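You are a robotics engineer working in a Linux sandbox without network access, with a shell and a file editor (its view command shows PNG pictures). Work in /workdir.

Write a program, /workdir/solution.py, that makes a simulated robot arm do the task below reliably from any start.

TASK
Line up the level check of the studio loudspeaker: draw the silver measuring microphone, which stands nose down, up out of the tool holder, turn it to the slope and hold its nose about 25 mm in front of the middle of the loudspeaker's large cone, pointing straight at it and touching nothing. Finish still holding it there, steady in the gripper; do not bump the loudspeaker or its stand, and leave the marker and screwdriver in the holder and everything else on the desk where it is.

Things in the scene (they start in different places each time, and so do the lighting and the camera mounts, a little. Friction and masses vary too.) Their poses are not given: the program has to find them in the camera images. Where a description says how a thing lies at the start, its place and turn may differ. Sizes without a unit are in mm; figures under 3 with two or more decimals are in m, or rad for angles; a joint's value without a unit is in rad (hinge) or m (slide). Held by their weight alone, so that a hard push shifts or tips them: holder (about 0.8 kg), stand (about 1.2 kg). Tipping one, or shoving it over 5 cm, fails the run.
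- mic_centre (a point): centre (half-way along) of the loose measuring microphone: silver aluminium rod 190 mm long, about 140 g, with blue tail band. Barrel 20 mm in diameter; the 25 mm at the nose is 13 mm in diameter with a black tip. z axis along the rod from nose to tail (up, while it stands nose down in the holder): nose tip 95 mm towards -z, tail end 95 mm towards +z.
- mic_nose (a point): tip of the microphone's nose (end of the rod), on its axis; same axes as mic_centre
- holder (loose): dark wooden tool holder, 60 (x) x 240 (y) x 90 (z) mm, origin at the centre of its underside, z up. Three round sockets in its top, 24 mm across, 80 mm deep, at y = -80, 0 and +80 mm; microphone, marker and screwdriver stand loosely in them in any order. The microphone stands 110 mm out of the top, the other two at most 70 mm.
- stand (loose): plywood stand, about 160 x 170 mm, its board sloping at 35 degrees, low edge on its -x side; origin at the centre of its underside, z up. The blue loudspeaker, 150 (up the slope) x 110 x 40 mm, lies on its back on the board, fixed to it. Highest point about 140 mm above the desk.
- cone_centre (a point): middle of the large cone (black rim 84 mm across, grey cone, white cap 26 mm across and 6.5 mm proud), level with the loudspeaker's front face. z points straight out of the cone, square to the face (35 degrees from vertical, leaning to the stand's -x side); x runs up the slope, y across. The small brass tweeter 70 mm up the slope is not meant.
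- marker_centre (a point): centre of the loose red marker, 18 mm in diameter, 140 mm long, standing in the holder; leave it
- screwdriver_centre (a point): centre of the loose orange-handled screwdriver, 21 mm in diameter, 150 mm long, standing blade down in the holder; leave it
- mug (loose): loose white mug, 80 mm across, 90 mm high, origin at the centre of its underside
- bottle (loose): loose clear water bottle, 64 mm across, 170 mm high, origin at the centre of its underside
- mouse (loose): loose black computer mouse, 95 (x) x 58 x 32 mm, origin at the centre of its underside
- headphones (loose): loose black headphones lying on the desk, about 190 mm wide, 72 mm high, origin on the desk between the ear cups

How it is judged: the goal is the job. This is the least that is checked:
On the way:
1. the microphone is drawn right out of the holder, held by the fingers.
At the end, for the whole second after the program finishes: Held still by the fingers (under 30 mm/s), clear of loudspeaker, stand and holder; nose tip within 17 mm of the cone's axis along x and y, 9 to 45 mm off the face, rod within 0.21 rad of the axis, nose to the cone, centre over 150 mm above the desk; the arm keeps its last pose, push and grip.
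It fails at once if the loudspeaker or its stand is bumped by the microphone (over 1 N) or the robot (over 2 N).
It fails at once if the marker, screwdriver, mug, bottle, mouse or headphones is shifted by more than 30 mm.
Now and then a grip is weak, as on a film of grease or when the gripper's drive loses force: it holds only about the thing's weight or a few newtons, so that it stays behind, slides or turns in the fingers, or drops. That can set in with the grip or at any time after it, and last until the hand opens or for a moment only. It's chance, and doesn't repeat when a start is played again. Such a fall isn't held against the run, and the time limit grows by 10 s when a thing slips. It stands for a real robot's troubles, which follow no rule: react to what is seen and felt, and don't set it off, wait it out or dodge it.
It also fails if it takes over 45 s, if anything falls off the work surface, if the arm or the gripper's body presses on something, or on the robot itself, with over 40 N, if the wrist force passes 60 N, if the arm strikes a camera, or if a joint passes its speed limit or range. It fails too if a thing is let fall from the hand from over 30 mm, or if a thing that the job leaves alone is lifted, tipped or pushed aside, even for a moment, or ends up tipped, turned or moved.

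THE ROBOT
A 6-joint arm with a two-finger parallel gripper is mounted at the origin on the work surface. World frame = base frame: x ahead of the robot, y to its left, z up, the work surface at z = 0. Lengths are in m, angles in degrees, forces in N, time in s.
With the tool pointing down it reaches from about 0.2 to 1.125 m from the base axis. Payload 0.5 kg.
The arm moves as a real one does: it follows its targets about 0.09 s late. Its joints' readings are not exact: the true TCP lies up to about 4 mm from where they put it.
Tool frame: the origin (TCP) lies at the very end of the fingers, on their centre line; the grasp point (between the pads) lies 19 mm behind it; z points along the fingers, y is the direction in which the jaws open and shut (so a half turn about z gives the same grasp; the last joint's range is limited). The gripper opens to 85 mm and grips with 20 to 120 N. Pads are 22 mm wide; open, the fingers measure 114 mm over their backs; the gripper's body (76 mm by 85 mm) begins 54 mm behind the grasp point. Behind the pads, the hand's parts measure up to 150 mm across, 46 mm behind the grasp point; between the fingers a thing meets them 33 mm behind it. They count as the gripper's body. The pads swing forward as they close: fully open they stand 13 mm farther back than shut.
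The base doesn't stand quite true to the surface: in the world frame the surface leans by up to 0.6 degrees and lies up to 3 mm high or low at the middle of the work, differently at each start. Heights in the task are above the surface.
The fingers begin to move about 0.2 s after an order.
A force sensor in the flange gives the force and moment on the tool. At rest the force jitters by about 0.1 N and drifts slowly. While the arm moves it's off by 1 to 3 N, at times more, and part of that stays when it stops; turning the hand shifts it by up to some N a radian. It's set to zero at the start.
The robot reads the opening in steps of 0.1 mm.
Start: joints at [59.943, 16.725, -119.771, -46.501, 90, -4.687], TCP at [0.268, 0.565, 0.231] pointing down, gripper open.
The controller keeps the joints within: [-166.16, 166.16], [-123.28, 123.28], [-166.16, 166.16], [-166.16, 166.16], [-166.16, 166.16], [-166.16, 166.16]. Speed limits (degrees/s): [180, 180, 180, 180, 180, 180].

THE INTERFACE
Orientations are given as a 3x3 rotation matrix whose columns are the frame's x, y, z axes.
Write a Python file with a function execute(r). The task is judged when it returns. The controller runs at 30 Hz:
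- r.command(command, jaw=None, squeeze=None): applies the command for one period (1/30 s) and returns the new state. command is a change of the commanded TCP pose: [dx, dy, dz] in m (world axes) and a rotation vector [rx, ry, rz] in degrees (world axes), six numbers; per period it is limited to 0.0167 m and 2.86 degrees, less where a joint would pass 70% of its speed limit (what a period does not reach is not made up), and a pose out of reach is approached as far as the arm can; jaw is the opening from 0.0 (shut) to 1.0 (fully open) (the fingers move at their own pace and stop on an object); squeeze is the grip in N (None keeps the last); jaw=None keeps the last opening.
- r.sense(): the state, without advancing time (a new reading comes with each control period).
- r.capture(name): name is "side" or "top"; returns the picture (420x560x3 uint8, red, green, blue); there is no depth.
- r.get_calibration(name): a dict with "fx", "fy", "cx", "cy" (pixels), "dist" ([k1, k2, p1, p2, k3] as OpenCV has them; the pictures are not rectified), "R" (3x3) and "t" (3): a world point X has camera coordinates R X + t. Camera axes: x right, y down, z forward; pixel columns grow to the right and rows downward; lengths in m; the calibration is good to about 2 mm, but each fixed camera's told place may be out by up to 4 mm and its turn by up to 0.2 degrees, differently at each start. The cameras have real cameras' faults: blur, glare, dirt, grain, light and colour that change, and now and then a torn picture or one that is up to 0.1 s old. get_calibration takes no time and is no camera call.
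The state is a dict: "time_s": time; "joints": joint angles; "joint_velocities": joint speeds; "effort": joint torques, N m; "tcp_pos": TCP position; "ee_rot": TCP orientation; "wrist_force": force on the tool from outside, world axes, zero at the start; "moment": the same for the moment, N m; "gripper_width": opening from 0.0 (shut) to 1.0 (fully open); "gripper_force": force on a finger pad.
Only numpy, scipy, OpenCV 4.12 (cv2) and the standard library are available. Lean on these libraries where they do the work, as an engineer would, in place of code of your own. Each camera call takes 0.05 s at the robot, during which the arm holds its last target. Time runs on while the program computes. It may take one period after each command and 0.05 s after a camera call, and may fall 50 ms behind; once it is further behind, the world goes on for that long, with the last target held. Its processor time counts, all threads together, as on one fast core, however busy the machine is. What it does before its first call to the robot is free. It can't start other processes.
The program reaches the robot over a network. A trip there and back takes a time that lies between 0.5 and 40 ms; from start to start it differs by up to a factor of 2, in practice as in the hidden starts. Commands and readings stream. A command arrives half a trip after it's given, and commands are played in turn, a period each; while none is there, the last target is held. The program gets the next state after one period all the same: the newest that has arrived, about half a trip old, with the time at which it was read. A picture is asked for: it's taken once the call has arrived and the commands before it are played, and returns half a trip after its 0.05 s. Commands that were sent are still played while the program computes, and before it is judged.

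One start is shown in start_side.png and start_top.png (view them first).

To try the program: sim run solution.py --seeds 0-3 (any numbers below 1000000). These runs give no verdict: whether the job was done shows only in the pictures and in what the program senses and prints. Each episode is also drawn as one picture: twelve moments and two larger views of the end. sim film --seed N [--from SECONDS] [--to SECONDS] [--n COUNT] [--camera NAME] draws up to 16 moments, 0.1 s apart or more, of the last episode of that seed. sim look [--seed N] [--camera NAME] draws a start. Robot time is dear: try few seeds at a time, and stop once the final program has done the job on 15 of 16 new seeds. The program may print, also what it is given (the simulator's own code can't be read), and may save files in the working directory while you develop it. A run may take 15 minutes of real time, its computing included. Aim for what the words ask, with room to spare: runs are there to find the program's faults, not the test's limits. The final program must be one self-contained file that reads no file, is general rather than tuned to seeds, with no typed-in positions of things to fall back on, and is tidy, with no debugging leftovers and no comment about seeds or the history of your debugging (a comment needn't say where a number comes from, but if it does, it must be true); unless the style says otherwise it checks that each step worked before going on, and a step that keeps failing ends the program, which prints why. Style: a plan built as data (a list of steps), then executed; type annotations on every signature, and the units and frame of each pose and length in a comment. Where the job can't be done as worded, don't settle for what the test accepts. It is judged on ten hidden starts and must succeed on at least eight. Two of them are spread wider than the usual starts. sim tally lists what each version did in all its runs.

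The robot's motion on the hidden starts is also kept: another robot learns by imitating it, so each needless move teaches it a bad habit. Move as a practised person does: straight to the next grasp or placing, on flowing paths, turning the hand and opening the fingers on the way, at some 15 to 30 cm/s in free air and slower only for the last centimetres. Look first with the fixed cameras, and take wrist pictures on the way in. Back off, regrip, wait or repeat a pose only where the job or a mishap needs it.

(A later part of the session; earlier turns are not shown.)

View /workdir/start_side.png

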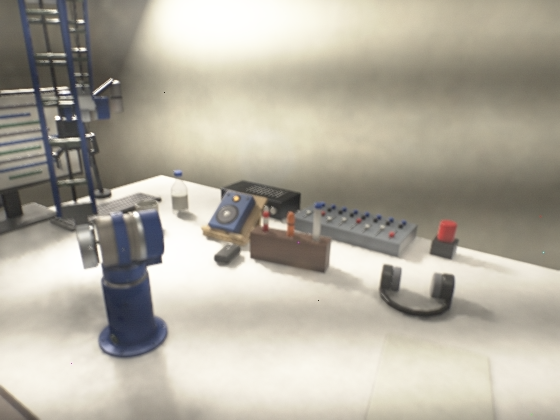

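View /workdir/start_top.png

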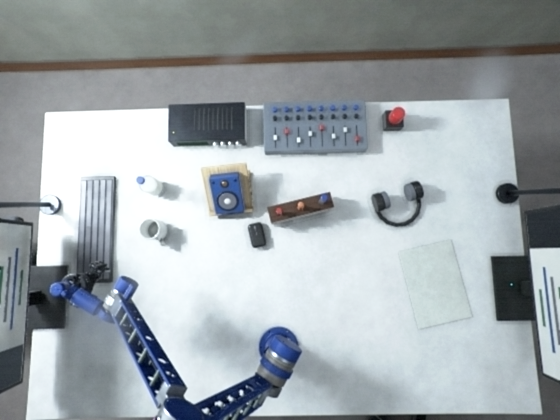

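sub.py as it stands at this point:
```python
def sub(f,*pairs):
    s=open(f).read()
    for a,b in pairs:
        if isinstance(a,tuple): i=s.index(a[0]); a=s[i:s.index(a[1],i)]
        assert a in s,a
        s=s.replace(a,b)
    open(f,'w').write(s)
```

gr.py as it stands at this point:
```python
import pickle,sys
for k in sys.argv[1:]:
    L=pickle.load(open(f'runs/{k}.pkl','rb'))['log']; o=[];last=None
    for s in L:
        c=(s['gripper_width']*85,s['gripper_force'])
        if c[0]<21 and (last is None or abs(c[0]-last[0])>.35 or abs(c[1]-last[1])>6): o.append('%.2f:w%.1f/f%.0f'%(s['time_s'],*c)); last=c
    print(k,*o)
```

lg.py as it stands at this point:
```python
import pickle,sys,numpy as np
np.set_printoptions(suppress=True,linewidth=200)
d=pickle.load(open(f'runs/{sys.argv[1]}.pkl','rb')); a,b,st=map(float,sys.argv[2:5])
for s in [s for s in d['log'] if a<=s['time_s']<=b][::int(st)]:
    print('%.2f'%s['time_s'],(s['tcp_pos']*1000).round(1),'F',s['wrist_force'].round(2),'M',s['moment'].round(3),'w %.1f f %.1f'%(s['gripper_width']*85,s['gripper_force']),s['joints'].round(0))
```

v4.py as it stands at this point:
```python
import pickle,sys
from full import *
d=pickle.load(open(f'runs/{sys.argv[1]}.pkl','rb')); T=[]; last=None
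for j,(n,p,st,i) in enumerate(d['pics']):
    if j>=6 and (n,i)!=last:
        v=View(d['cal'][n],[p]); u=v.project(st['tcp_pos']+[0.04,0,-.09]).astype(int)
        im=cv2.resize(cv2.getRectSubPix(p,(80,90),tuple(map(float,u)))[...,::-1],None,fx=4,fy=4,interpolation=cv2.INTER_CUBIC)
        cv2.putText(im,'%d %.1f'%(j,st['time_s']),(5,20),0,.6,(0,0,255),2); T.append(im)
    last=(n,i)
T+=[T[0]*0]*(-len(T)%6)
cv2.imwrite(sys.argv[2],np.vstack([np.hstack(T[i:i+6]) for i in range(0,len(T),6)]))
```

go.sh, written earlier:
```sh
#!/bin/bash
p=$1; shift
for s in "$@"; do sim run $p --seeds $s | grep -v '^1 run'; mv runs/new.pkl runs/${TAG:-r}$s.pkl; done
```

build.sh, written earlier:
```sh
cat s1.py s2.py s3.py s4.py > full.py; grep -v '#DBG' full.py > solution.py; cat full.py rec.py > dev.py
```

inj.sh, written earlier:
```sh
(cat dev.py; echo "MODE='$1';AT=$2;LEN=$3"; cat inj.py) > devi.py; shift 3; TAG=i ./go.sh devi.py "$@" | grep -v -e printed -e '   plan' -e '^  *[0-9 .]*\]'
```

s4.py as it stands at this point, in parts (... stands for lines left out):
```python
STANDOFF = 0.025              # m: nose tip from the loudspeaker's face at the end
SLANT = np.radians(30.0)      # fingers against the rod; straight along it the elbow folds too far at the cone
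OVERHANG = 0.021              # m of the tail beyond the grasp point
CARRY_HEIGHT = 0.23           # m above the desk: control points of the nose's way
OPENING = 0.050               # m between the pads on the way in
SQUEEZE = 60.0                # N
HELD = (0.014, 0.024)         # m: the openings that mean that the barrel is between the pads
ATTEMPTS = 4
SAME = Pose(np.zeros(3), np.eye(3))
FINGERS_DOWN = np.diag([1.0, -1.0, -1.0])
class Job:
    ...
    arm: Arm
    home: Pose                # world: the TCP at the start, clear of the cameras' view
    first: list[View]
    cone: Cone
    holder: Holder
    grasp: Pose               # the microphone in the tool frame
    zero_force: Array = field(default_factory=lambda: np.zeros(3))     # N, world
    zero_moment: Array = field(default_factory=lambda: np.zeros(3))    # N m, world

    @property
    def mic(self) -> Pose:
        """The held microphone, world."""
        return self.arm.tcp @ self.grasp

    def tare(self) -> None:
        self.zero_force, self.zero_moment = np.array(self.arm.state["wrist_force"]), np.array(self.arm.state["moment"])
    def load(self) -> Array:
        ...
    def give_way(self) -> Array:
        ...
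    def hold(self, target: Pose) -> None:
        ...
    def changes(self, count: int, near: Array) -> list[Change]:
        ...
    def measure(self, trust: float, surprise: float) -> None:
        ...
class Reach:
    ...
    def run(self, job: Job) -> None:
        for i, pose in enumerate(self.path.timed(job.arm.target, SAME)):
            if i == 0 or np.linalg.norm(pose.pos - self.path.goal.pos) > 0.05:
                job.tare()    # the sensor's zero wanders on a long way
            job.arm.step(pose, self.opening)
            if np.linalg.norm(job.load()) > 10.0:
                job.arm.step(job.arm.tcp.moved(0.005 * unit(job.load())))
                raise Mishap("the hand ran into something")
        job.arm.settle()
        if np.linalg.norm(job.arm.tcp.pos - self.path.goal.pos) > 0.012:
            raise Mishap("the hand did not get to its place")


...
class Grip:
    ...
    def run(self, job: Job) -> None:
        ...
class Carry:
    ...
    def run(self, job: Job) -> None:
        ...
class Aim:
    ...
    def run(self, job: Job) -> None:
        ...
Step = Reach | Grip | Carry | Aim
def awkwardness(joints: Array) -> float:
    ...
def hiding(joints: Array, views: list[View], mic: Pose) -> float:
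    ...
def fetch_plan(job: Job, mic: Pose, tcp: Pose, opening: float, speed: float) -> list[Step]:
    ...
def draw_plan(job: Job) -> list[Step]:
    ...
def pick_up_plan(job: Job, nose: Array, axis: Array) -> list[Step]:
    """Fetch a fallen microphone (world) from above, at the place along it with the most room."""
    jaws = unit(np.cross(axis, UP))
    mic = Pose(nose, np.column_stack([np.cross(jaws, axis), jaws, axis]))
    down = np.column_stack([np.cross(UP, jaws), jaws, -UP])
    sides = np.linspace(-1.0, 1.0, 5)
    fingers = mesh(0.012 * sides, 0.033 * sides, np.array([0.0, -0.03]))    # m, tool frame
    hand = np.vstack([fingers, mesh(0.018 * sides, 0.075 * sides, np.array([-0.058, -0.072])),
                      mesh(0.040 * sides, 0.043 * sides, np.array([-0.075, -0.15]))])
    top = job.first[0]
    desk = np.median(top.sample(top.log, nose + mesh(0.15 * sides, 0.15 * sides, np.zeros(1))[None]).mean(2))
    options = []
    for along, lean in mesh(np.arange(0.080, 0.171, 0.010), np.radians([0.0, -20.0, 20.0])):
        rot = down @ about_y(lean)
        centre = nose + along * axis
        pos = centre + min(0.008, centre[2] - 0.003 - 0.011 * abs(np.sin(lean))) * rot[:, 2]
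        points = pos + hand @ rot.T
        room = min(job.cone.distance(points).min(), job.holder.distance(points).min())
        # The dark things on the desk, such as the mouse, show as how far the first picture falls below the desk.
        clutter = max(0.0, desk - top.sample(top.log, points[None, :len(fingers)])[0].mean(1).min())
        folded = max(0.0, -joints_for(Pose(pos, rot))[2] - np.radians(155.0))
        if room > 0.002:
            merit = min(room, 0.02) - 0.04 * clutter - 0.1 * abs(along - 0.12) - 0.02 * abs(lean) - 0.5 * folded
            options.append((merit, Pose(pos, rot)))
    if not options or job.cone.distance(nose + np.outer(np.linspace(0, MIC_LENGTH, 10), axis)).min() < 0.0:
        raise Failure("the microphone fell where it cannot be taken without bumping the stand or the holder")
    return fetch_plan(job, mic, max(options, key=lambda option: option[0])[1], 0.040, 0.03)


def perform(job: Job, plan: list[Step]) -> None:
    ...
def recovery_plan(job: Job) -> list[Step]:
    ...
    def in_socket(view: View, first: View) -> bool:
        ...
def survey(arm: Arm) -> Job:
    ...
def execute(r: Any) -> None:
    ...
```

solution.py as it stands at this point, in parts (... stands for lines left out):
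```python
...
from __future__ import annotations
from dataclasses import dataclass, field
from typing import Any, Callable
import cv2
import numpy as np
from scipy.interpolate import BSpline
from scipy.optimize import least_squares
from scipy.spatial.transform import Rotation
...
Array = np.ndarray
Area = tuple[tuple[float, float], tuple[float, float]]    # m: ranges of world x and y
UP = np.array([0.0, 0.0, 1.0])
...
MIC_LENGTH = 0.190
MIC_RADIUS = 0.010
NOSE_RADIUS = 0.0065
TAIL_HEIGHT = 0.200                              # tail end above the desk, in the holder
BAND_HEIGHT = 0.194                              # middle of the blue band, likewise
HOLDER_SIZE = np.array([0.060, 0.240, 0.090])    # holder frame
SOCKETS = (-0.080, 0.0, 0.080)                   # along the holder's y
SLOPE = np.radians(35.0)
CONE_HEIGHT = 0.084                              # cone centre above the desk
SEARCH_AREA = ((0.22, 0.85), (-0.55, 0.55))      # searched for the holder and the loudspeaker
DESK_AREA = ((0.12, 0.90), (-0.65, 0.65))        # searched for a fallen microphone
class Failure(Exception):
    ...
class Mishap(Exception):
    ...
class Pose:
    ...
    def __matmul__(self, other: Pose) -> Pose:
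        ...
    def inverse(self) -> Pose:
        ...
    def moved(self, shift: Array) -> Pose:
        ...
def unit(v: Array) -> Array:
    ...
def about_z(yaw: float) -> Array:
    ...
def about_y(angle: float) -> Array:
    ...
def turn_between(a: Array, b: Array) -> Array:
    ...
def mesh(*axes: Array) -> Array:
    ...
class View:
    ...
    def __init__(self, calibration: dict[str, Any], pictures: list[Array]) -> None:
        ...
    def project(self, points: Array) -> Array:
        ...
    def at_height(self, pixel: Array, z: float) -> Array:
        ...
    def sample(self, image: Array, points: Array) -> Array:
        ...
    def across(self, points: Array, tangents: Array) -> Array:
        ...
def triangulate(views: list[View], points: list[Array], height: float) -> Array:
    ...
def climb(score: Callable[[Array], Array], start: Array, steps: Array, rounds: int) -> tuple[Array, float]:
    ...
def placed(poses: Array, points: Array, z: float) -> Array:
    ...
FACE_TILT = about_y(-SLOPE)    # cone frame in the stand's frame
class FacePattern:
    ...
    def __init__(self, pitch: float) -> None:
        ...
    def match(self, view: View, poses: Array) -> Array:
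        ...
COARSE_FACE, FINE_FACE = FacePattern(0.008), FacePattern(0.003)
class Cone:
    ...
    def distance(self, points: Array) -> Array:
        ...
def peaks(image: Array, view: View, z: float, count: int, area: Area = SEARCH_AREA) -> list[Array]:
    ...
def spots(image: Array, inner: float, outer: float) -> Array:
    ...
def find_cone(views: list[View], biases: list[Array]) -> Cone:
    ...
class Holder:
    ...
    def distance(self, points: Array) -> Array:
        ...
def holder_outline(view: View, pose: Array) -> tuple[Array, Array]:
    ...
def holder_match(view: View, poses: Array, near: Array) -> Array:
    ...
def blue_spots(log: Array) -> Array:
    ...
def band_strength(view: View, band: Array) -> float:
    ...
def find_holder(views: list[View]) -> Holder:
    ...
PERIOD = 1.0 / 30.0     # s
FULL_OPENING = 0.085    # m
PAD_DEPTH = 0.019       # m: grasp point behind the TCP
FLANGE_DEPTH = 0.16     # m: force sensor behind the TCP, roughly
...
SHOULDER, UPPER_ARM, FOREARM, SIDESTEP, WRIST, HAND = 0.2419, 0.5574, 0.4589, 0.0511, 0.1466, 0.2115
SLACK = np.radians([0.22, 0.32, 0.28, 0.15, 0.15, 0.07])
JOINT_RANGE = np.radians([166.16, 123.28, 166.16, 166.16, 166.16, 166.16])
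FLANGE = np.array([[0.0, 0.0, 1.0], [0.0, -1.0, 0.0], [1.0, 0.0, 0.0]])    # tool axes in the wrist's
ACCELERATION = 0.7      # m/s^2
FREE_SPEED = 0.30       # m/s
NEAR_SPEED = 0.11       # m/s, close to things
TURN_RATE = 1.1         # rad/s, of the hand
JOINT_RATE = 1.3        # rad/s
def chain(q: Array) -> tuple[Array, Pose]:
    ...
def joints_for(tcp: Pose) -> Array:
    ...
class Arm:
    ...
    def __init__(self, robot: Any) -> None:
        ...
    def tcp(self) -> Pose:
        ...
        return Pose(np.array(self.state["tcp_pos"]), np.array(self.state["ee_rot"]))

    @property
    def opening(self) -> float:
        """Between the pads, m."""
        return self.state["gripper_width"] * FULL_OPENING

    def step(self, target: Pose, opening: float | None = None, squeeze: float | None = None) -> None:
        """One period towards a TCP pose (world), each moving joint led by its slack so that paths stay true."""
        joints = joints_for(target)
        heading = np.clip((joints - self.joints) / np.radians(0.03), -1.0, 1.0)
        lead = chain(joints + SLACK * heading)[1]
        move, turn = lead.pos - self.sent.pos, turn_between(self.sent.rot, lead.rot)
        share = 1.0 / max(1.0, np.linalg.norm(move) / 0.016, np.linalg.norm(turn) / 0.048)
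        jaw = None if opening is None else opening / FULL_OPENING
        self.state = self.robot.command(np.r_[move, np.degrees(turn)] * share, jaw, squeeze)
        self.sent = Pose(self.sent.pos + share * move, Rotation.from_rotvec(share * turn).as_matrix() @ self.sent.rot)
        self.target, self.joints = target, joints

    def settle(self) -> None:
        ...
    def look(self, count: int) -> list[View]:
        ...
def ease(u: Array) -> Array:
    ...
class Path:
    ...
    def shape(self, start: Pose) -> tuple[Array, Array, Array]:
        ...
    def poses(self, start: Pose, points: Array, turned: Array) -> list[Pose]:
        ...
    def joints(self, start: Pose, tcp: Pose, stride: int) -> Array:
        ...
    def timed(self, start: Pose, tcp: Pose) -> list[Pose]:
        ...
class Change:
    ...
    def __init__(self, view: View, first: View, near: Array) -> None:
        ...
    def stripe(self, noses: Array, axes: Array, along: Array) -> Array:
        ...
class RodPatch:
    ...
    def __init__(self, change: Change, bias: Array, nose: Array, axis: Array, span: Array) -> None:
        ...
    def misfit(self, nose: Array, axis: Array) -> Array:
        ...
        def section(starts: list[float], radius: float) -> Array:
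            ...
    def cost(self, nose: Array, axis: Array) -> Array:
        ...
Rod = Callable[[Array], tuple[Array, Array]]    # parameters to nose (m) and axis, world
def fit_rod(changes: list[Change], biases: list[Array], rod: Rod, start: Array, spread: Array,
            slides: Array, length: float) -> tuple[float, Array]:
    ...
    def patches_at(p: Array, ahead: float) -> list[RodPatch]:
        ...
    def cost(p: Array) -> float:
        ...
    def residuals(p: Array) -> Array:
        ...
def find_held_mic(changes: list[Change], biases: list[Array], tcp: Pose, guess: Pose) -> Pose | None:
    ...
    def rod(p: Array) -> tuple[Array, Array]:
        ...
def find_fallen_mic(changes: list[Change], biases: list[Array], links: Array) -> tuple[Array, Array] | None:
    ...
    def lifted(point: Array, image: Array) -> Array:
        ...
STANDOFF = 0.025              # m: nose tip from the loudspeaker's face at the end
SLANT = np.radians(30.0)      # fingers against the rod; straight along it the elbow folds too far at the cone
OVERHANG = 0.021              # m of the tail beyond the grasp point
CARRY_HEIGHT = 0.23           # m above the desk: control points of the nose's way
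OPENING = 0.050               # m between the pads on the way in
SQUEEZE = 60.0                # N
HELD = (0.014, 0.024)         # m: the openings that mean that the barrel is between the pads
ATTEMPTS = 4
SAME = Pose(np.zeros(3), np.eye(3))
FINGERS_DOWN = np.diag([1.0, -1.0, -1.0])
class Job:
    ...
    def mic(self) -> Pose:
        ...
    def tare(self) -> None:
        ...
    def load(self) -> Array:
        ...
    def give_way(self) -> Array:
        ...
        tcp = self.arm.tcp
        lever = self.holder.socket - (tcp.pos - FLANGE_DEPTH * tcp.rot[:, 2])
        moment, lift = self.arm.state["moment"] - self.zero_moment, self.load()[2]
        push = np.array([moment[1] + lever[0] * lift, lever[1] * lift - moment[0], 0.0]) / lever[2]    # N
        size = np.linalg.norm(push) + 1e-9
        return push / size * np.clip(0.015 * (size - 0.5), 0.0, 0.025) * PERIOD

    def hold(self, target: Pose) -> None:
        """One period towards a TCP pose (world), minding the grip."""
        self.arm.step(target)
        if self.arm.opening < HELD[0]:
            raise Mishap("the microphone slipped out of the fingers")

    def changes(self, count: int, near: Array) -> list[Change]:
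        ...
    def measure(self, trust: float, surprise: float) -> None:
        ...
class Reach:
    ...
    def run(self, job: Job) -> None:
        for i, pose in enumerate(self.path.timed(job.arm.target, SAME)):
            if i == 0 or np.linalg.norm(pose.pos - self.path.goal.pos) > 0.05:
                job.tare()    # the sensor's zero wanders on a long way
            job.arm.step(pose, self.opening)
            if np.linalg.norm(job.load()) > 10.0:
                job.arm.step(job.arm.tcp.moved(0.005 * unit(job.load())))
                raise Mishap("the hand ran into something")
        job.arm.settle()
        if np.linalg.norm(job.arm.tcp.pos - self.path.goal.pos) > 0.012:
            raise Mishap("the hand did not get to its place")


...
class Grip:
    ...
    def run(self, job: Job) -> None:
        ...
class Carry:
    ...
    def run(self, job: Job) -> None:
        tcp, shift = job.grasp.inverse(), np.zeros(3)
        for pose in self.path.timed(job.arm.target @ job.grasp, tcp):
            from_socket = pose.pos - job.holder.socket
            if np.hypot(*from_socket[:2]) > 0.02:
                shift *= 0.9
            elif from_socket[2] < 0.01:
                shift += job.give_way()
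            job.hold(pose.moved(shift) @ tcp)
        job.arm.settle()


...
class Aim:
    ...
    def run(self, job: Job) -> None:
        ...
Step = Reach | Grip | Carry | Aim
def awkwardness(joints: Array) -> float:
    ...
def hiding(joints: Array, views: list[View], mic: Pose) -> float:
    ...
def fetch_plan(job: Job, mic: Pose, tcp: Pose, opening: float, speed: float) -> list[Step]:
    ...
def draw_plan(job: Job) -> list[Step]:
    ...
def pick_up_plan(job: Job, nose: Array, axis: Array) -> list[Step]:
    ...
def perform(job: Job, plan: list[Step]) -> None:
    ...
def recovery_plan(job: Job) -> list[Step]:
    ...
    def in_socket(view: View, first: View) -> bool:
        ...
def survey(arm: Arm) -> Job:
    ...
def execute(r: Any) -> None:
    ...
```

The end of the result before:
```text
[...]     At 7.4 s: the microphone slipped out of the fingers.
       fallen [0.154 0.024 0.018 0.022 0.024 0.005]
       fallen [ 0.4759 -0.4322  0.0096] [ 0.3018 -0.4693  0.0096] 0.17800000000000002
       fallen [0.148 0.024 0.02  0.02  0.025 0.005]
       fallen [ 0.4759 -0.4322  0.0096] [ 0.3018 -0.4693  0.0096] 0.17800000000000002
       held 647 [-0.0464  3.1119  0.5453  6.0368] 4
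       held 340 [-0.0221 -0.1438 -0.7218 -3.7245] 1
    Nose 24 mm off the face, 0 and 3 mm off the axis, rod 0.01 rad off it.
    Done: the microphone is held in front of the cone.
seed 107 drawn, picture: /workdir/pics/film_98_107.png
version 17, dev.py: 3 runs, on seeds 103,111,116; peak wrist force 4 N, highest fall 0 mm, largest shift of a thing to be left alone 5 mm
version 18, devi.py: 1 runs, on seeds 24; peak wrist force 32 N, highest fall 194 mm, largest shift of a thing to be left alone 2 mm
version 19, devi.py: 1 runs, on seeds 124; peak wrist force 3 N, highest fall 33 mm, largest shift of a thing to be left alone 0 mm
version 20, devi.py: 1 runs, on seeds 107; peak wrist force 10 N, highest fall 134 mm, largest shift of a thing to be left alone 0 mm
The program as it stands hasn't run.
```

```bash
cd /workdir; python3 - <<'E'
from sub import sub
sub('s4.py',("# N m, world\n","# N m, world\n    blocked: list[Array] = field(default_factory=list)                 # m, world: where the TCP met something\n"),
("                job.arm.step(job.arm.tcp.moved(","                job.blocked.append(job.arm.tcp.pos)\n                job.arm.step(job.arm.tcp.moved("),
("        if room > 0.002:","        if room > 0.002 and all(np.linalg.norm(pos - place) > 0.035 for place in job.blocked):"),
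("without bumping the stand or the holder","without bumping something"))
E
sh build.sh; sh inj.sh open 2.0 10 24 | grep -v fallen; python3 ik.py c116 7.4 9.6 2>/dev/null| grep err | cut -c1-110;  python3 ik.py c111 7.6 9 2>/dev/null| grep err | cut -c1-110
```

```text
seed 24: ran (40.67 s, 1.07 s of it while the program computed)
  peaks (forces smoothed over 0.04 s; joint_speed as a share of its limit): {'wrist_N': 31.51, 'joint_speed': 0.42}
       holder 0.68 0.28 [0.68, 0.67] rival 0.66
       cone [0.89 0.72] [0.5917 0.2569 0.0844] -0.225 [ 6.666  -2.1632] [-0.2081 -6.8581]
    At 8.3 s: the microphone slipped out of the fingers.
    At 16.4 s: the hand ran into something.
    At 25.4 s: the hand ran into something.
       held 710 [ 0.0219 -4.3697 -6.3234 10.9055] 2
       held 576 [-0.0093 -0.1598 -1.4391 -0.9115] 1
    Nose 22 mm off the face, 1 and -1 mm off the axis, rod 0.01 rad off it.
    Done: the microphone is held in front of the cone.
seed 24 drawn, picture: /workdir/pics/film_99_24.png
7.43 v [  2.94   9.27  -3.78 -15.61] err [-0.37 -1.29  0.62  0.79 -0.3 ] tcp [-0.75 -4.35  9.19] [ 4.67  0.72 
7.50 v [ 0.99  2.82 -1.18 -4.86] err [-0.33 -1.03  0.51  0.45 -0.19] tcp [-0.17 -4.35  7.88] [ 3.63  2.31  7.1
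7.57 v [-2.8  -5.14  4.31  0.54] err [-0.15 -0.74  0.25  0.21 -0.15] tcp [-0.25 -2.02  4.96] [ 3.69  2.3   7.3
7.87 v [0. 0. 0. 0.] err [ 0.07 -0.4   0.06 -0.05 -0.05] tcp [ 0.33 -0.13  2.47] [ 4.51  5.51  6.44 -2.76]
7.93 v [0. 0. 0. 0.] err [ 0.1  -0.34  0.03 -0.07 -0.03] tcp [0.39 0.27 1.97] [ 4.64  6.11  6.29 -2.77]
8.00 v [ 2.21  6.   -1.97 -5.43] err [ 0.12 -0.38  0.04 -0.04 -0.01] tcp [0.46 0.37 2.29] [ 5.91  8.84  4.86 -
8.07 v [ 2.36  4.66 -3.01 -8.31] err [ 0.06 -0.4   0.11 -0.01 -0.05] tcp [ 0.49 -0.47  2.74] [ 5.15  8.81  6.0
8.13 v [  6.09  12.77  -3.95 -21.25] err [ 0.03 -0.52  0.06  0.21 -0.06] tcp [-0.23  0.43  2.59] [ 5.72 11.94 
8.20 v [  8.44  19.4   -4.72 -29.1 ] err [-0.03 -0.71  0.08  0.43 -0.07] tcp [-0.7   0.51  3.41] [ 5.49 11.21 
8.27 v [  8.77  21.77  -4.13 -30.01] err [-0.06 -0.81  0.07  0.54 -0.08] tcp [-0.99  0.61  3.71] [ 5.09  8.52 
8.33 v [  8.56  22.19  -3.59 -29.53] err [-0.06 -0.81  0.05  0.56 -0.09] tcp [-1.08  0.74  3.57] [ 5.    6.82 
8.40 v [  8.47  22.16  -3.51 -30.02] err [-0.05 -0.79  0.05  0.57 -0.1 ] tcp [-1.09  0.76  3.45] [ 4.84  4.92 
8.47 v [  7.19  18.44  -3.24 -26.52] err [-0.03 -0.71  0.05  0.55 -0.09] tcp [-0.97  0.75  3.02] [ 4.28  1.01 
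8.53 v [  4.05  10.11  -2.01 -15.48] err [ 0.03 -0.48  0.02  0.39 -0.09] tcp [-0.63  0.92  1.92] [ 3.71 -2.56 
8.60 v [ 1.1   2.71  2.45 -4.29] err [ 0.1  -0.24 -0.08  0.14 -0.01] tcp [-0.37  1.62  0.55] [ 2.58 -3.59  6.7
8.67 v [-2.12 -7.6   1.42  3.96] err [ 0.31  0.09 -0.25 -0.14  0.03] tcp [-0.11  3.61 -1.73] [-0.05 -9.13  8.3
8.97 v [0. 0. 0. 0.] err [ 0.31  0.1  -0.25 -0.15  0.03] tcp [-0.11  3.64 -1.8 ] [ -3.3  -17.71  11.7   -2.65]
7.64 v [  6.9   16.48  -2.39 -22.07] err [-0.06 -0.44  0.01  0.1  -0.06] tcp [-0.51 -0.36  2.87] [ 5.15  3.   
7.71 v [  6.76  17.    -1.69 -21.07] err [-0.06 -0.45 -0.    0.13 -0.07] tcp [-0.65 -0.28  2.77] [ 4.98  1.27 
7.78 v [  6.7   17.13  -1.43 -21.02] err [-0.06 -0.43 -0.02  0.12 -0.08] tcp [-0.68 -0.22  2.57] [ 4.97  0.29 
7.84 v [  6.56  16.49  -1.58 -21.41] err [-0.06 -0.41 -0.01  0.14 -0.08] tcp [-0.69 -0.24  2.44] [ 4.68 -1.9  
7.91 v [  5.15  12.46  -1.6  -17.77] err [-0.05 -0.34 -0.01  0.15 -0.08] tcp [-0.65 -0.17  1.97] [ 4.11 -5.33 
7.97 v [ 2.38  5.59 -0.72 -8.58] err [ 0.   -0.2  -0.01  0.08 -0.05] tcp [-0.3   0.15  1.12] [ 3.22 -6.96  5.8
8.04 v [-2.87  1.04  2.61 -1.64] err [ 0.11 -0.13 -0.2  -0.04  0.01] tcp [-1.11  2.12 -0.22] [  1.43 -10.31   
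8.11 v [-0.52 -1.75  0.26  1.3 ] err [ 0.22  0.18 -0.26 -0.21  0.03] tcp [-0.89  3.1  -2.5 ] [  0.99 -15.36
```

```bash
cd /workdir; python3 - <<'E'
from sub import sub
sub('s2.py',("squeeze: float | None = None) -> None:","squeeze: float | None = None, lead: float = 0.0) -> None:"),
('''"""One period towards a TCP pose (world), each moving joint led by its slack so that paths stay true."""''','''"""One period towards a TCP pose (world), with an opening (m) and a squeeze (N).

        Each moving joint is led by the share `lead` of its slack, which keeps the hand from
        swerving when the joints turn back.
        """'''),
("lead = chain(joints + SLACK * heading)[1]","led = chain(joints + lead * SLACK * heading)[1]"),("lead.pos","led.pos"),("lead.rot","led.rot"))
sub('s4.py',("def hold(self, target: Pose)","def hold(self, target: Pose, lead: float = 0.0)"),("        self.arm.step(target)\n","        self.arm.step(target, lead=lead)\n"),
(("        tcp, shift = job","        job.arm.settle()"),'''        tcp = job.grasp.inverse()
        shift, care = np.zeros(3), 0.0    # m, world; 1 in the socket, fading to 0 after it
        for pose in self.path.timed(job.arm.target @ job.grasp, tcp):
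            from_socket = pose.pos - job.holder.socket
            care = 1.0 if np.hypot(*from_socket[:2]) < 0.02 else 0.9 * care
            if care == 1.0 and from_socket[2] < 0.01:
                shift += job.give_way()
            job.hold(pose.moved(care * shift) @ tcp, care)
'''))
E
sh build.sh; awk 'length>120{print FILENAME": "FNR}' solution.py; TAG=c ./go.sh dev.py 111 116 103 | grep -e seed -e held -e Nose -e Done -e Stop -e peaks; sim tally | tail -2
```

```text
seed 111: ran (9.64 s, 0.3 s of it while the program computed)
  peaks (forces smoothed over 0.04 s; joint_speed as a share of its limit): {'wrist_N': 2.85, 'joint_speed': 0.28}
       held 631 [ 0.0099 -0.5179 -1.606  -2.4471] 1
       held 441 [-0.0131  0.9199 -0.501  10.08  ] 1
    Nose 20 mm off the face, 0 and 1 mm off the axis, rod 0.01 rad off it.
    Done: the microphone is held in front of the cone.
seed 111 drawn, picture: /workdir/pics/film_100_111.png
seed 116: ran (10.32 s, 0.32 s of it while the program computed)
  peaks (forces smoothed over 0.04 s; joint_speed as a share of its limit): {'wrist_N': 6.59, 'joint_speed': 0.34}
       held 578 [ 0.0142  3.3016  1.0136 -6.9131] 1
       held 551 [-0.0164 -1.7257  2.3248  4.4045] 1
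    Nose 23 mm off the face, 2 and 3 mm off the axis, rod 0.01 rad off it.
    Done: the microphone is held in front of the cone.
seed 116 drawn, picture: /workdir/pics/film_101_116.png
seed 103: ran (11.33 s, 0.34 s of it while the program computed)
  peaks (forces smoothed over 0.04 s; joint_speed as a share of its limit): {'wrist_N': 5.3, 'joint_speed': 0.26}
       held 823 [ 0.0126 -8.2562  0.154   1.0493] 2
       held 626 [ 0.0043 -1.3178 -0.2749  0.3493] 1
    Nose 25 mm off the face, 1 and 2 mm off the axis, rod 0.00 rad off it.
    Done: the microphone is held in front of the cone.
seed 103 drawn, picture: /workdir/pics/film_102_103.png
version 22, dev.py: 3 runs, on seeds 103,111,116; peak wrist force 7 N, highest fall 0 mm, largest shift of a thing to be left alone 7 mm
The program as it stands hasn't run.
```

```bash
cd /workdir; python3 gr.py c116 c103; python3 lg.py c116 3.7 5.2 2 | cut -c1-105;  python3 lg.py c103 5.1 6.4 2 | cut -c1-105; python3 v4.py c111 z.png
```

View /workdir/z.png

```text
c116 3.93:w18.6/f54
c103 5.58:w20.7/f13 5.61:w18.3/f58 5.84:w19.1/f23 5.88:w19.3/f9 5.91:w18.1/f61
3.70 [606.5 288.7 166.3] F [-1.76 -3.36 -0.37] M [ 0.127 -0.333 -0.008] w 50.0 f 0.0 [ 20.  32. -98. -10.
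3.77 [606.5 288.7 166.3] F [-1.55 -3.26 -0.56] M [ 0.131 -0.357 -0.035] w 42.9 f 0.0 [ 20.  32. -98. -10.
3.83 [606.5 288.7 166.3] F [-1.63 -3.39 -0.5 ] M [ 0.128 -0.344 -0.031] w 33.1 f 0.0 [ 20.  32. -98. -10.
3.90 [606.6 288.6 166.3] F [-1.49 -3.38 -0.31] M [ 0.123 -0.348  0.007] w 23.1 f 0.0 [ 20.  32. -98. -10.
3.97 [606.9 288.1 166.4] F [-1.21 -5.07  4.98] M [-0.459  0.036  0.157] w 18.5 f 58.9 [ 20.  32. -98. -10
4.03 [606.8 288.1 166.4] F [-1.32 -4.69  5.05] M [-0.355 -0.032  0.151] w 18.5 f 58.9 [ 20.  32. -98. -10
4.10 [606.4 287.3 166.4] F [-1.77 -2.37  2.34] M [ 0.308 -0.318 -0.075] w 18.5 f 58.4 [ 20.  32. -98. -10
4.17 [606.2 286.4 166.8] F [-1.21 -4.34 -2.01] M [ 0.101 -0.559  0.031] w 18.5 f 58.4 [ 20.  32. -98. -10
4.23 [604.7 285.8 169.4] F [-0.72 -4.67 -2.34] M [ 0.152 -0.716  0.018] w 18.5 f 58.4 [ 20.  31. -98. -10
4.30 [604.6 285.8 176. ] F [-1.2  -4.16 -3.39] M [ 0.141 -0.512 -0.006] w 18.5 f 58.4 [ 20.  31. -98.  -9
4.37 [605.9 286.3 185.2] F [-1.35 -4.59 -2.09] M [ 0.137 -0.475 -0.004] w 18.5 f 58.4 [ 20.  30. -97.  -8
4.43 [607.5 286.9 195. ] F [-1.41 -3.11 -1.91] M [ 0.086 -0.414  0.005] w 18.5 f 58.5 [ 20.  30. -97.  -7
4.50 [607.8 287.  204. ] F [-2.59 -3.42 -2.38] M [-0.031 -0.243  0.03 ] w 18.5 f 58.5 [ 20.  29. -96.  -6
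4.57 [608.1 287.2 212.4] F [-0.5  -3.83 -2.71] M [ 0.164 -0.468 -0.031] w 18.5 f 58.4 [ 20.  29. -96.  -5
4.63 [608.4 287.3 220.9] F [-1.62 -4.78 -2.05] M [ 0.154 -0.448 -0.01 ] w 18.5 f 58.5 [ 20.  28. -96.  -5
4.70 [608.1 287.2 228.9] F [-1.86 -3.4  -0.32] M [ 0.152 -0.451 -0.01 ] w 18.5 f 58.5 [ 20.  28. -95.  -4
4.77 [607.9 287.3 236.5] F [-1.39 -3.33 -1.69] M [ 0.176 -0.458 -0.01 ] w 18.5 f 58.5 [ 20.  27. -95.  -3
4.83 [607.7 287.2 244.5] F [-0.89 -3.73 -1.99] M [ 0.175 -0.452 -0.012] w 18.5 f 58.5 [ 20.  27. -94.  -2
4.90 [607.3 287.1 253.9] F [-1.43 -4.03 -2.57] M [ 0.159 -0.494 -0.022] w 18.5 f 58.4 [ 20.  26. -94.  -1
4.97 [607.  286.9 266.2] F [-1.18 -1.65 -3.4 ] M [ 0.172 -0.49  -0.017] w 18.5 f 58.4 [ 20.  26. -93.   0
5.03 [606.8 286.9 281.6] F [-1.98 -1.31 -3.42] M [ 0.152 -0.461 -0.018] w 18.5 f 58.4 [ 20.  25. -92.   2
5.10 [607.2 285.6 298.8] F [ 0.36 -3.6  -2.88] M [ 0.168 -0.492 -0.028] w 18.5 f 58.4 [ 20.  24. -91.   4
5.17 [606.4 281.9 315.3] F [ 0.54 -2.41 -1.74] M [ 0.231 -0.509 -0.055] w 18.5 f 58.5 [ 19.  23. -90.   6
5.11 [ 544.1 -349.7  163. ] F [-1.66 -2.62 -0.76] M [ 0.013 -0.247 -0.053] w 50.0 f 0.0 [ -31.   29. -107
5.17 [ 544.2 -349.8  163.1] F [-1.22 -2.08 -0.57] M [-0.004 -0.269 -0.047] w 50.0 f 0.0 [ -31.   29. -107
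5.24 [ 544.2 -349.8  163.1] F [-1.36 -2.16 -0.42] M [-0.003 -0.256 -0.046] w 50.0 f 0.0 [ -31.   29. -107
5.31 [ 544.3 -349.8  163.1] F [-1.24 -2.07 -0.06] M [ 0.003 -0.279 -0.033] w 50.0 f 0.0 [ -31.   29. -107
5.38 [ 544.2 -349.8  163.1] F [-1.37 -2.07 -0.41] M [-0.028 -0.259 -0.039] w 49.4 f 0.0 [ -31.   29. -107
5.44 [ 544.2 -349.8  163.1] F [-1.4  -1.86 -0.31] M [-0.005 -0.256 -0.042] w 40.5 f 0.0 [ -31.   29. -107
5.51 [ 544.2 -349.9  163.1] F [-1.55 -2.51 -0.18] M [-0.016 -0.248 -0.035] w 30.6 f 0.0 [ -31.   29. -107
5.58 [ 544.2 -350.2  163.3] F [-0.45 -2.69  0.47] M [-0.708 -0.314  0.155] w 20.7 f 12.6 [ -31.   29. -10
5.64 [ 544.6 -350.7  163.6] F [-0.46 -0.66  1.41] M [ 0.05  -0.102 -0.121] w 18.3 f 58.5 [ -31.   29. -10
5.71 [ 544.5 -350.9  163.5] F [-1.42 -1.    5.84] M [-0.073  0.33  -0.073] w 18.3 f 58.6 [ -31.   29. -10
5.78 [ 543.7 -351.   163.9] F [-0.86 -5.67 -1.85] M [-0.568 -0.555  0.208] w 18.3 f 57.3 [ -31.   29. -10
5.84 [ 542.1 -349.3  165.4] F [-2.37 -2.75 -3.11] M [-0.219 -0.443  0.049] w 19.1 f 23.3 [ -31.   28. -10
5.91 [ 542.3 -350.1  171.3] F [-1.73 -1.96 -2.87] M [ 0.029 -0.394 -0.039] w 18.1 f 61.0 [ -31.   28. -10
5.97 [ 543.7 -351.4  180.1] F [-2.19 -1.77 -2.08] M [ 0.01  -0.375 -0.024] w 18.1 f 61.0 [ -31.   27. -10
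6.04 [ 544.6 -351.9  189.4] F [-2.24 -2.09 -2.03] M [ 0.184  0.037 -0.083] w 18.1 f 61.1 [ -31.   27. -10
6.11 [ 544.8 -352.1  198.1] F [-2.52 -2.09 -2.31] M [ 0.17  -0.033 -0.097] w 18.1 f 61.1 [ -31.   26. -10
6.17 [ 544.8 -352.   206.8] F [-1.54 -1.68 -2.37] M [ 0.142 -0.092 -0.084] w 18.1 f 61.0 [ -31.   25. -10
6.24 [ 544.7 -351.9  215.4] F [-1.86 -1.79 -1.33] M [ 0.038 -0.379 -0.04 ] w 18.1 f 61.0 [ -31.   25. -10
6.31 [ 544.5 -351.8  223.8] F [-0.47 -1.61 -2.54] M [ 0.042 -0.371 -0.034] w 18.1 f 61.0 [ -31.   24. -10
6.38 [ 544.3 -351.7  231.6] F [-0.68 -1.63 -3.55] M [ 0.051 -0.343 -0.056] w 18.1 f 61.0 [ -31.   24. -10
```

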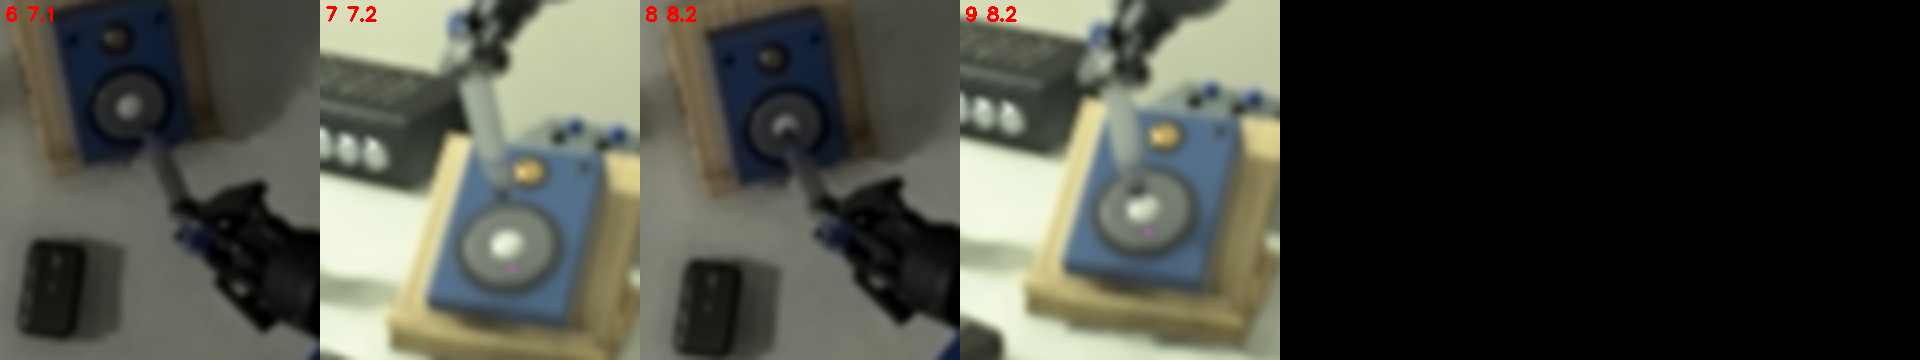

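```bash
cd /workdir; python3 - <<'E'
import ast
src=open('solution.py').read(); t=ast.parse(src)
for n in ast.walk(t):
    if isinstance(n,ast.FunctionDef) and (n.returns is None or any(a.annotation is None and a.arg!='self' for a in n.args.args)): print('unannotated',n.name)
import re
for n in t.body:
    names=[n.name] if hasattr(n,'name') else [x.id for tg in getattr(n,'targets',[]) for x in ast.walk(tg) if isinstance(x,ast.Name)]
    for k in names:
        if len(re.findall(r'\b'+k+r'\b',src))<2: print('unused',k)
E
grep -n -i -e dbg -e seed -e 'print(' solution.py; sim run solution.py --seeds 500-507 | tee f1.txt | grep -v -e printed -e drawn; sim run solution.py --seeds 508-515 | tee f2.txt| grep -v -e printed -e drawn; sim tally | tail -2; grep -h drawn f1.txt f2.txt | head -2
```

```text
unused execute
738:            print("The cameras do not show the microphone clearly; going by the fingers alone.")
809:            print(f"Nose {1e3 * z:.0f} mm off the face, {1e3 * x:.0f} and {1e3 * y:.0f} mm off the axis, "
976:                print("Done: the microphone is held in front of the cone.")
980:                print(f"At {arm.state['time_s']:.1f} s: {mishap}.")
983:        print(f"Stopped: {failure}.")
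seed 500: ran (10.63 s, 0.19 s of it while the program computed)
  peaks (forces smoothed over 0.04 s; joint_speed as a share of its limit): {'wrist_N': 3.77, 'joint_speed': 0.42}
    Nose 27 mm off the face, -1 and -0 mm off the axis, rod 0.00 rad off it.
    Done: the microphone is held in front of the cone.
seed 501: ran (9.8 s, 0.27 s of it while the program computed)
  peaks (forces smoothed over 0.04 s; joint_speed as a share of its limit): {'wrist_N': 5.27, 'joint_speed': 0.34}
    Nose 27 mm off the face, 1 and 0 mm off the axis, rod 0.00 rad off it.
    Done: the microphone is held in front of the cone.
seed 502: ran (11.27 s, 0.2 s of it while the program computed)
  peaks (forces smoothed over 0.04 s; joint_speed as a share of its limit): {'wrist_N': 2.54, 'joint_speed': 0.42}
    Nose 24 mm off the face, -0 and 2 mm off the axis, rod 0.01 rad off it.
    Done: the microphone is held in front of the cone.
seed 503: ran (10.77 s, 0.28 s of it while the program computed)
  peaks (forces smoothed over 0.04 s; joint_speed as a share of its limit): {'wrist_N': 3.0, 'joint_speed': 0.27}
    Nose 26 mm off the face, 0 and 0 mm off the axis, rod 0.00 rad off it.
    Done: the microphone is held in front of the cone.
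seed 504: ran (10.45 s, 0.25 s of it while the program computed)
  peaks (forces smoothed over 0.04 s; joint_speed as a share of its limit): {'wrist_N': 3.97, 'joint_speed': 0.32}
    Nose 25 mm off the face, 1 and 2 mm off the axis, rod 0.00 rad off it.
    Done: the microphone is held in front of the cone.
seed 505: ran (10.08 s, 0.22 s of it while the program computed)
  peaks (forces smoothed over 0.04 s; joint_speed as a share of its limit): {'wrist_N': 6.48, 'joint_speed': 0.33}
    Nose 25 mm off the face, -0 and -0 mm off the axis, rod 0.00 rad off it.
    Done: the microphone is held in front of the cone.
seed 506: ran (10.75 s, 0.61 s of it while the program computed)
  peaks (forces smoothed over 0.04 s; joint_speed as a share of its limit): {'wrist_N': 8.39, 'joint_speed': 0.41}
    Nose 25 mm off the face, -1 and 4 mm off the axis, rod 0.02 rad off it.
    Done: the microphone is held in front of the cone.
seed 507: ran (10.69 s, 0.26 s of it while the program computed)
  peaks (forces smoothed over 0.04 s; joint_speed as a share of its limit): {'wrist_N': 4.12, 'joint_speed': 0.41}
    Nose 25 mm off the face, 1 and 2 mm off the axis, rod 0.00 rad off it.
    Done: the microphone is held in front of the cone.
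8 run
seed 508: ran (10.48 s, 0.28 s of it while the program computed)
  peaks (forces smoothed over 0.04 s; joint_speed as a share of its limit): {'wrist_N': 5.7, 'joint_speed': 0.43}
    Nose 25 mm off the face, -2 and -1 mm off the axis, rod 0.01 rad off it.
    Done: the microphone is held in front of the cone.
seed 509: ran (11.2 s, 0.27 s of it while the program computed)
  peaks (forces smoothed over 0.04 s; joint_speed as a share of its limit): {'wrist_N': 2.96, 'joint_speed': 0.27}
    Nose 24 mm off the face, 0 and 1 mm off the axis, rod 0.01 rad off it.
    Done: the microphone is held in front of the cone.
seed 510: ran (10.12 s, 0.29 s of it while the program computed)
  peaks (forces smoothed over 0.04 s; joint_speed as a share of its limit): {'wrist_N': 3.45, 'joint_speed': 0.33}
    Nose 25 mm off the face, 1 and 1 mm off the axis, rod 0.01 rad off it.
    Done: the microphone is held in front of the cone.
seed 511: ran (10.17 s, 0.31 s of it while the program computed)
  peaks (forces smoothed over 0.04 s; joint_speed as a share of its limit): {'wrist_N': 3.39, 'joint_speed': 0.41}
    Nose 26 mm off the face, 0 and 1 mm off the axis, rod 0.00 rad off it.
    Done: the microphone is held in front of the cone.
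seed 512: ran (12.82 s, 0.27 s of it while the program computed)
  peaks (forces smoothed over 0.04 s; joint_speed as a share of its limit): {'wrist_N': 4.87, 'joint_speed': 0.27}
    At 4.8 s: the microphone slipped out of the fingers.
    Nose 25 mm off the face, 1 and 2 mm off the axis, rod 0.00 rad off it.
    Done: the microphone is held in front of the cone.
seed 513: ran (10.48 s, 0.25 s of it while the program computed)
  peaks (forces smoothed over 0.04 s; joint_speed as a share of its limit): {'wrist_N': 3.24, 'joint_speed': 0.41}
    Nose 25 mm off the face, -1 and -0 mm off the axis, rod 0.00 rad off it.
    Done: the microphone is held in front of the cone.
seed 514: ran (10.07 s, 0.2 s of it while the program computed)
  peaks (forces smoothed over 0.04 s; joint_speed as a share of its limit): {'wrist_N': 3.62, 'joint_speed': 0.29}
    Nose 25 mm off the face, -1 and 2 mm off the axis, rod 0.00 rad off it.
    Done: the microphone is held in front of the cone.
seed 515: ran (10.19 s, 0.25 s of it while the program computed)
  peaks (forces smoothed over 0.04 s; joint_speed as a share of its limit): {'wrist_N': 3.13, 'joint_speed': 0.42}
    Nose 25 mm off the face, -1 and 1 mm off the axis, rod 0.00 rad off it.
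    Done: the microphone is held in front of the cone.
8 run
version 22, dev.py: 3 runs, on seeds 103,111,116; peak wrist force 7 N, highest fall 0 mm, largest shift of a thing to be left alone 7 mm
version 23, solution.py as it stands: 16 runs, on seeds 500-515; peak wrist force 8 N, highest fall 0 mm, largest shift of a thing to be left alone 1 mm
seed 500 drawn, picture: /workdir/pics/film_110_500.png
seed 501 drawn, picture: /workdir/pics/film_110_501.png
```

```bash
cd /workdir; python3 - <<'E'
import cv2,re,numpy as np
F=re.findall(r'picture: (\S+)',open('f1.txt').read()+open('f2.txt').read()); T=[]
for f in F:
    im=cv2.imread(f); a=np.hstack([im[830:990,190:410],im[820:980,800:1020]]); a=cv2.resize(a,None,fx=1.5,fy=1.5,interpolation=cv2.INTER_CUBIC)
    cv2.putText(a,f[-7:-4],(3,18),0,.6,(0,0,255),2); T.append(a)
T+=[T[0]*0]*2
cv2.imwrite('z.png',np.vstack([np.hstack(T[i:i+3]) for i in range(0,18,3)]))
E
sim film --seed 512 --from 3.8 --to 8 --n 12
```

View /workdir/z.png

```text
picture: /workdir/pics/part_2_512.png
```

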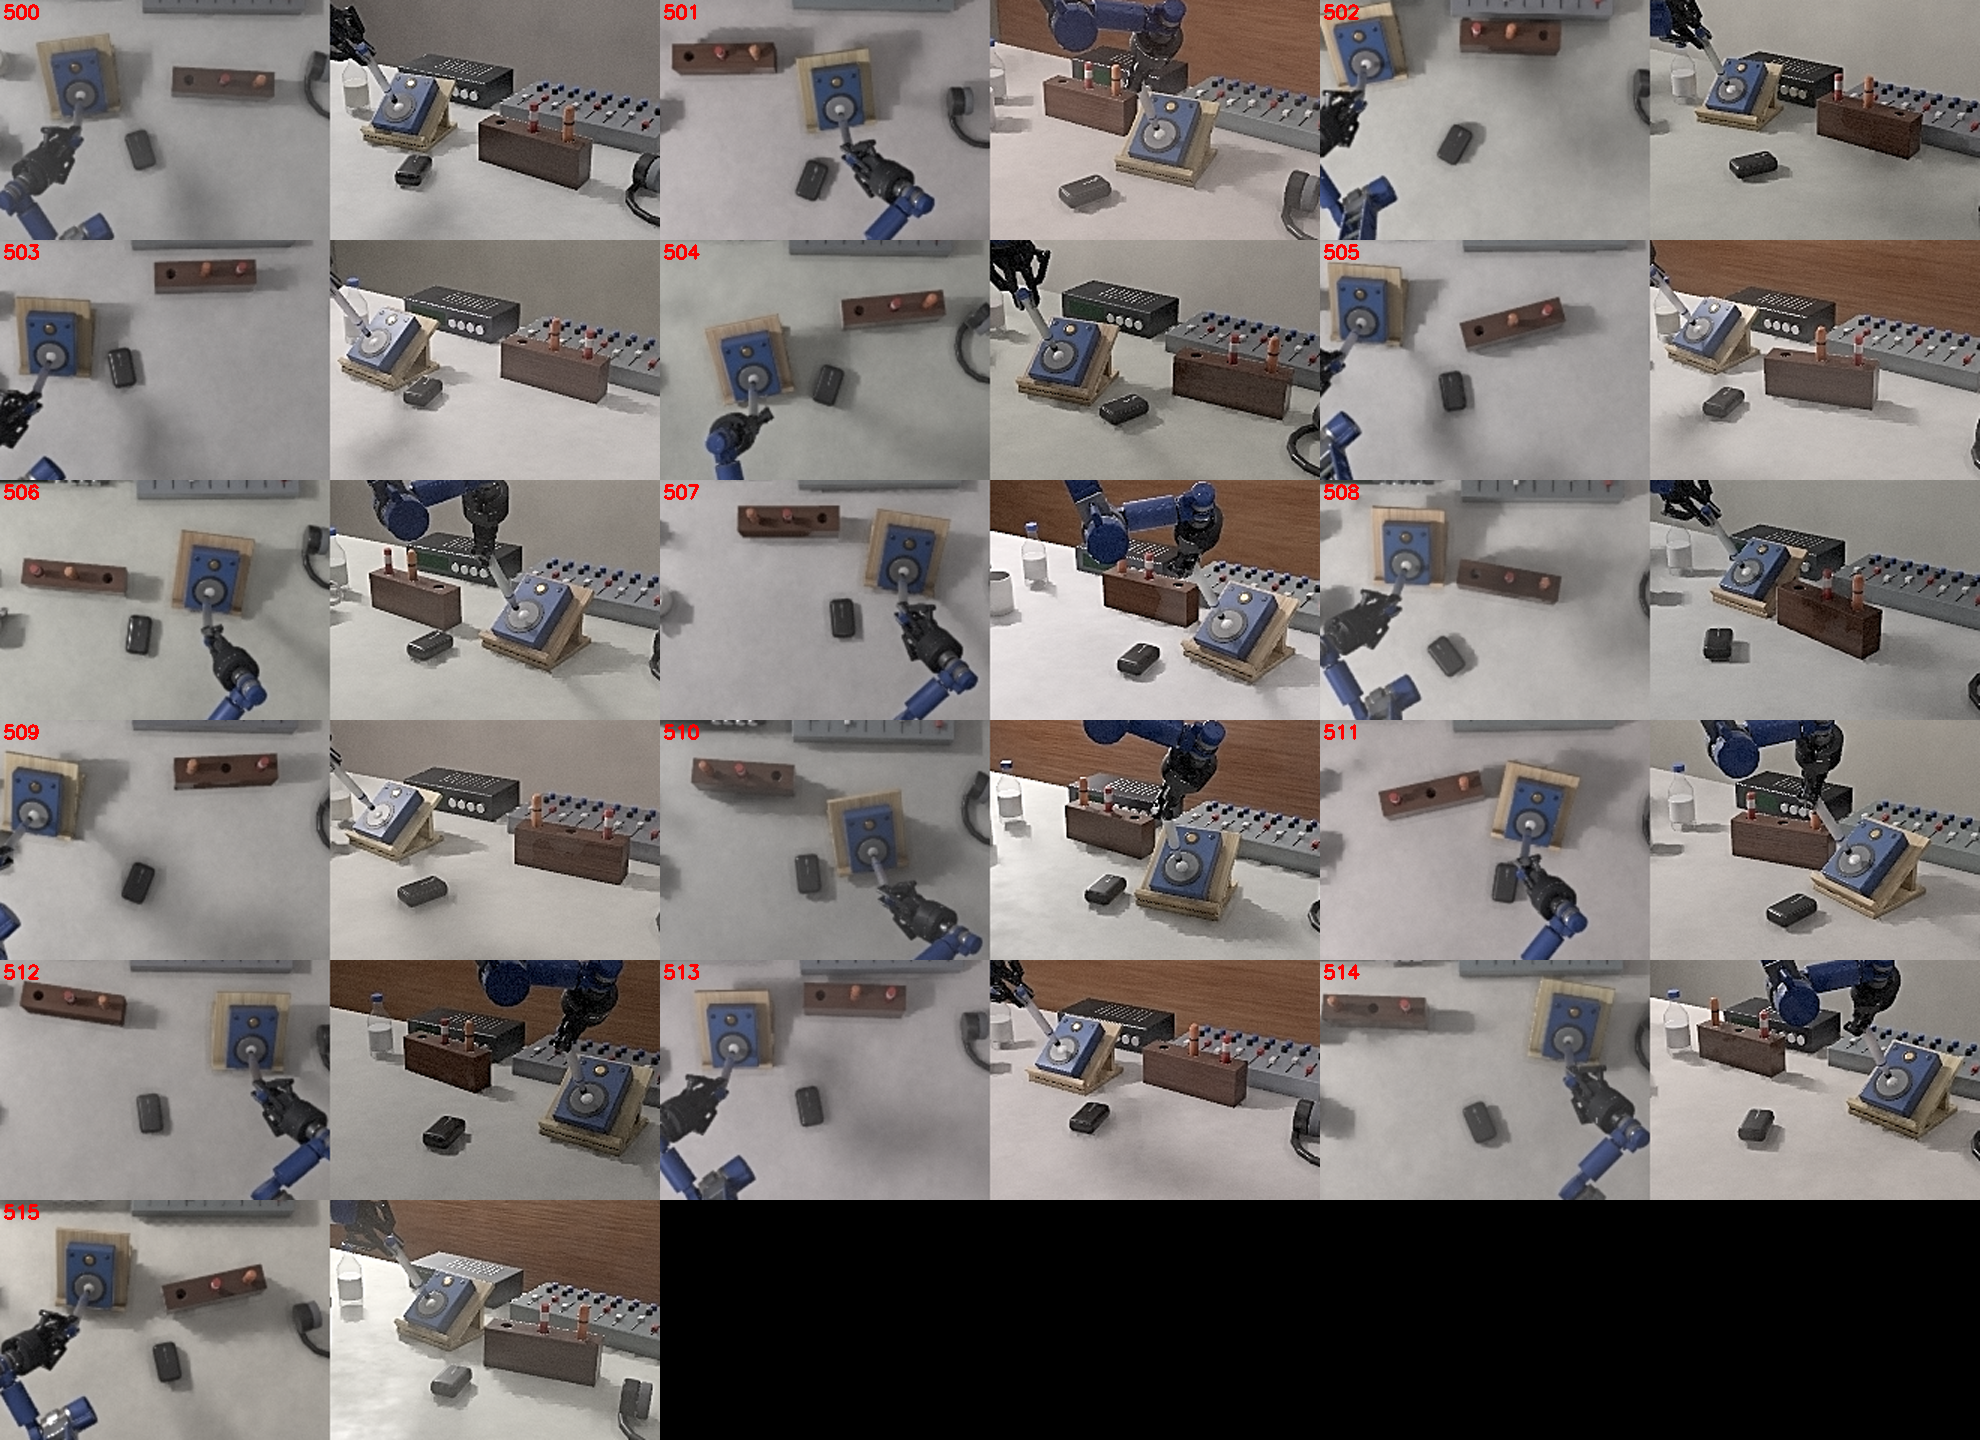

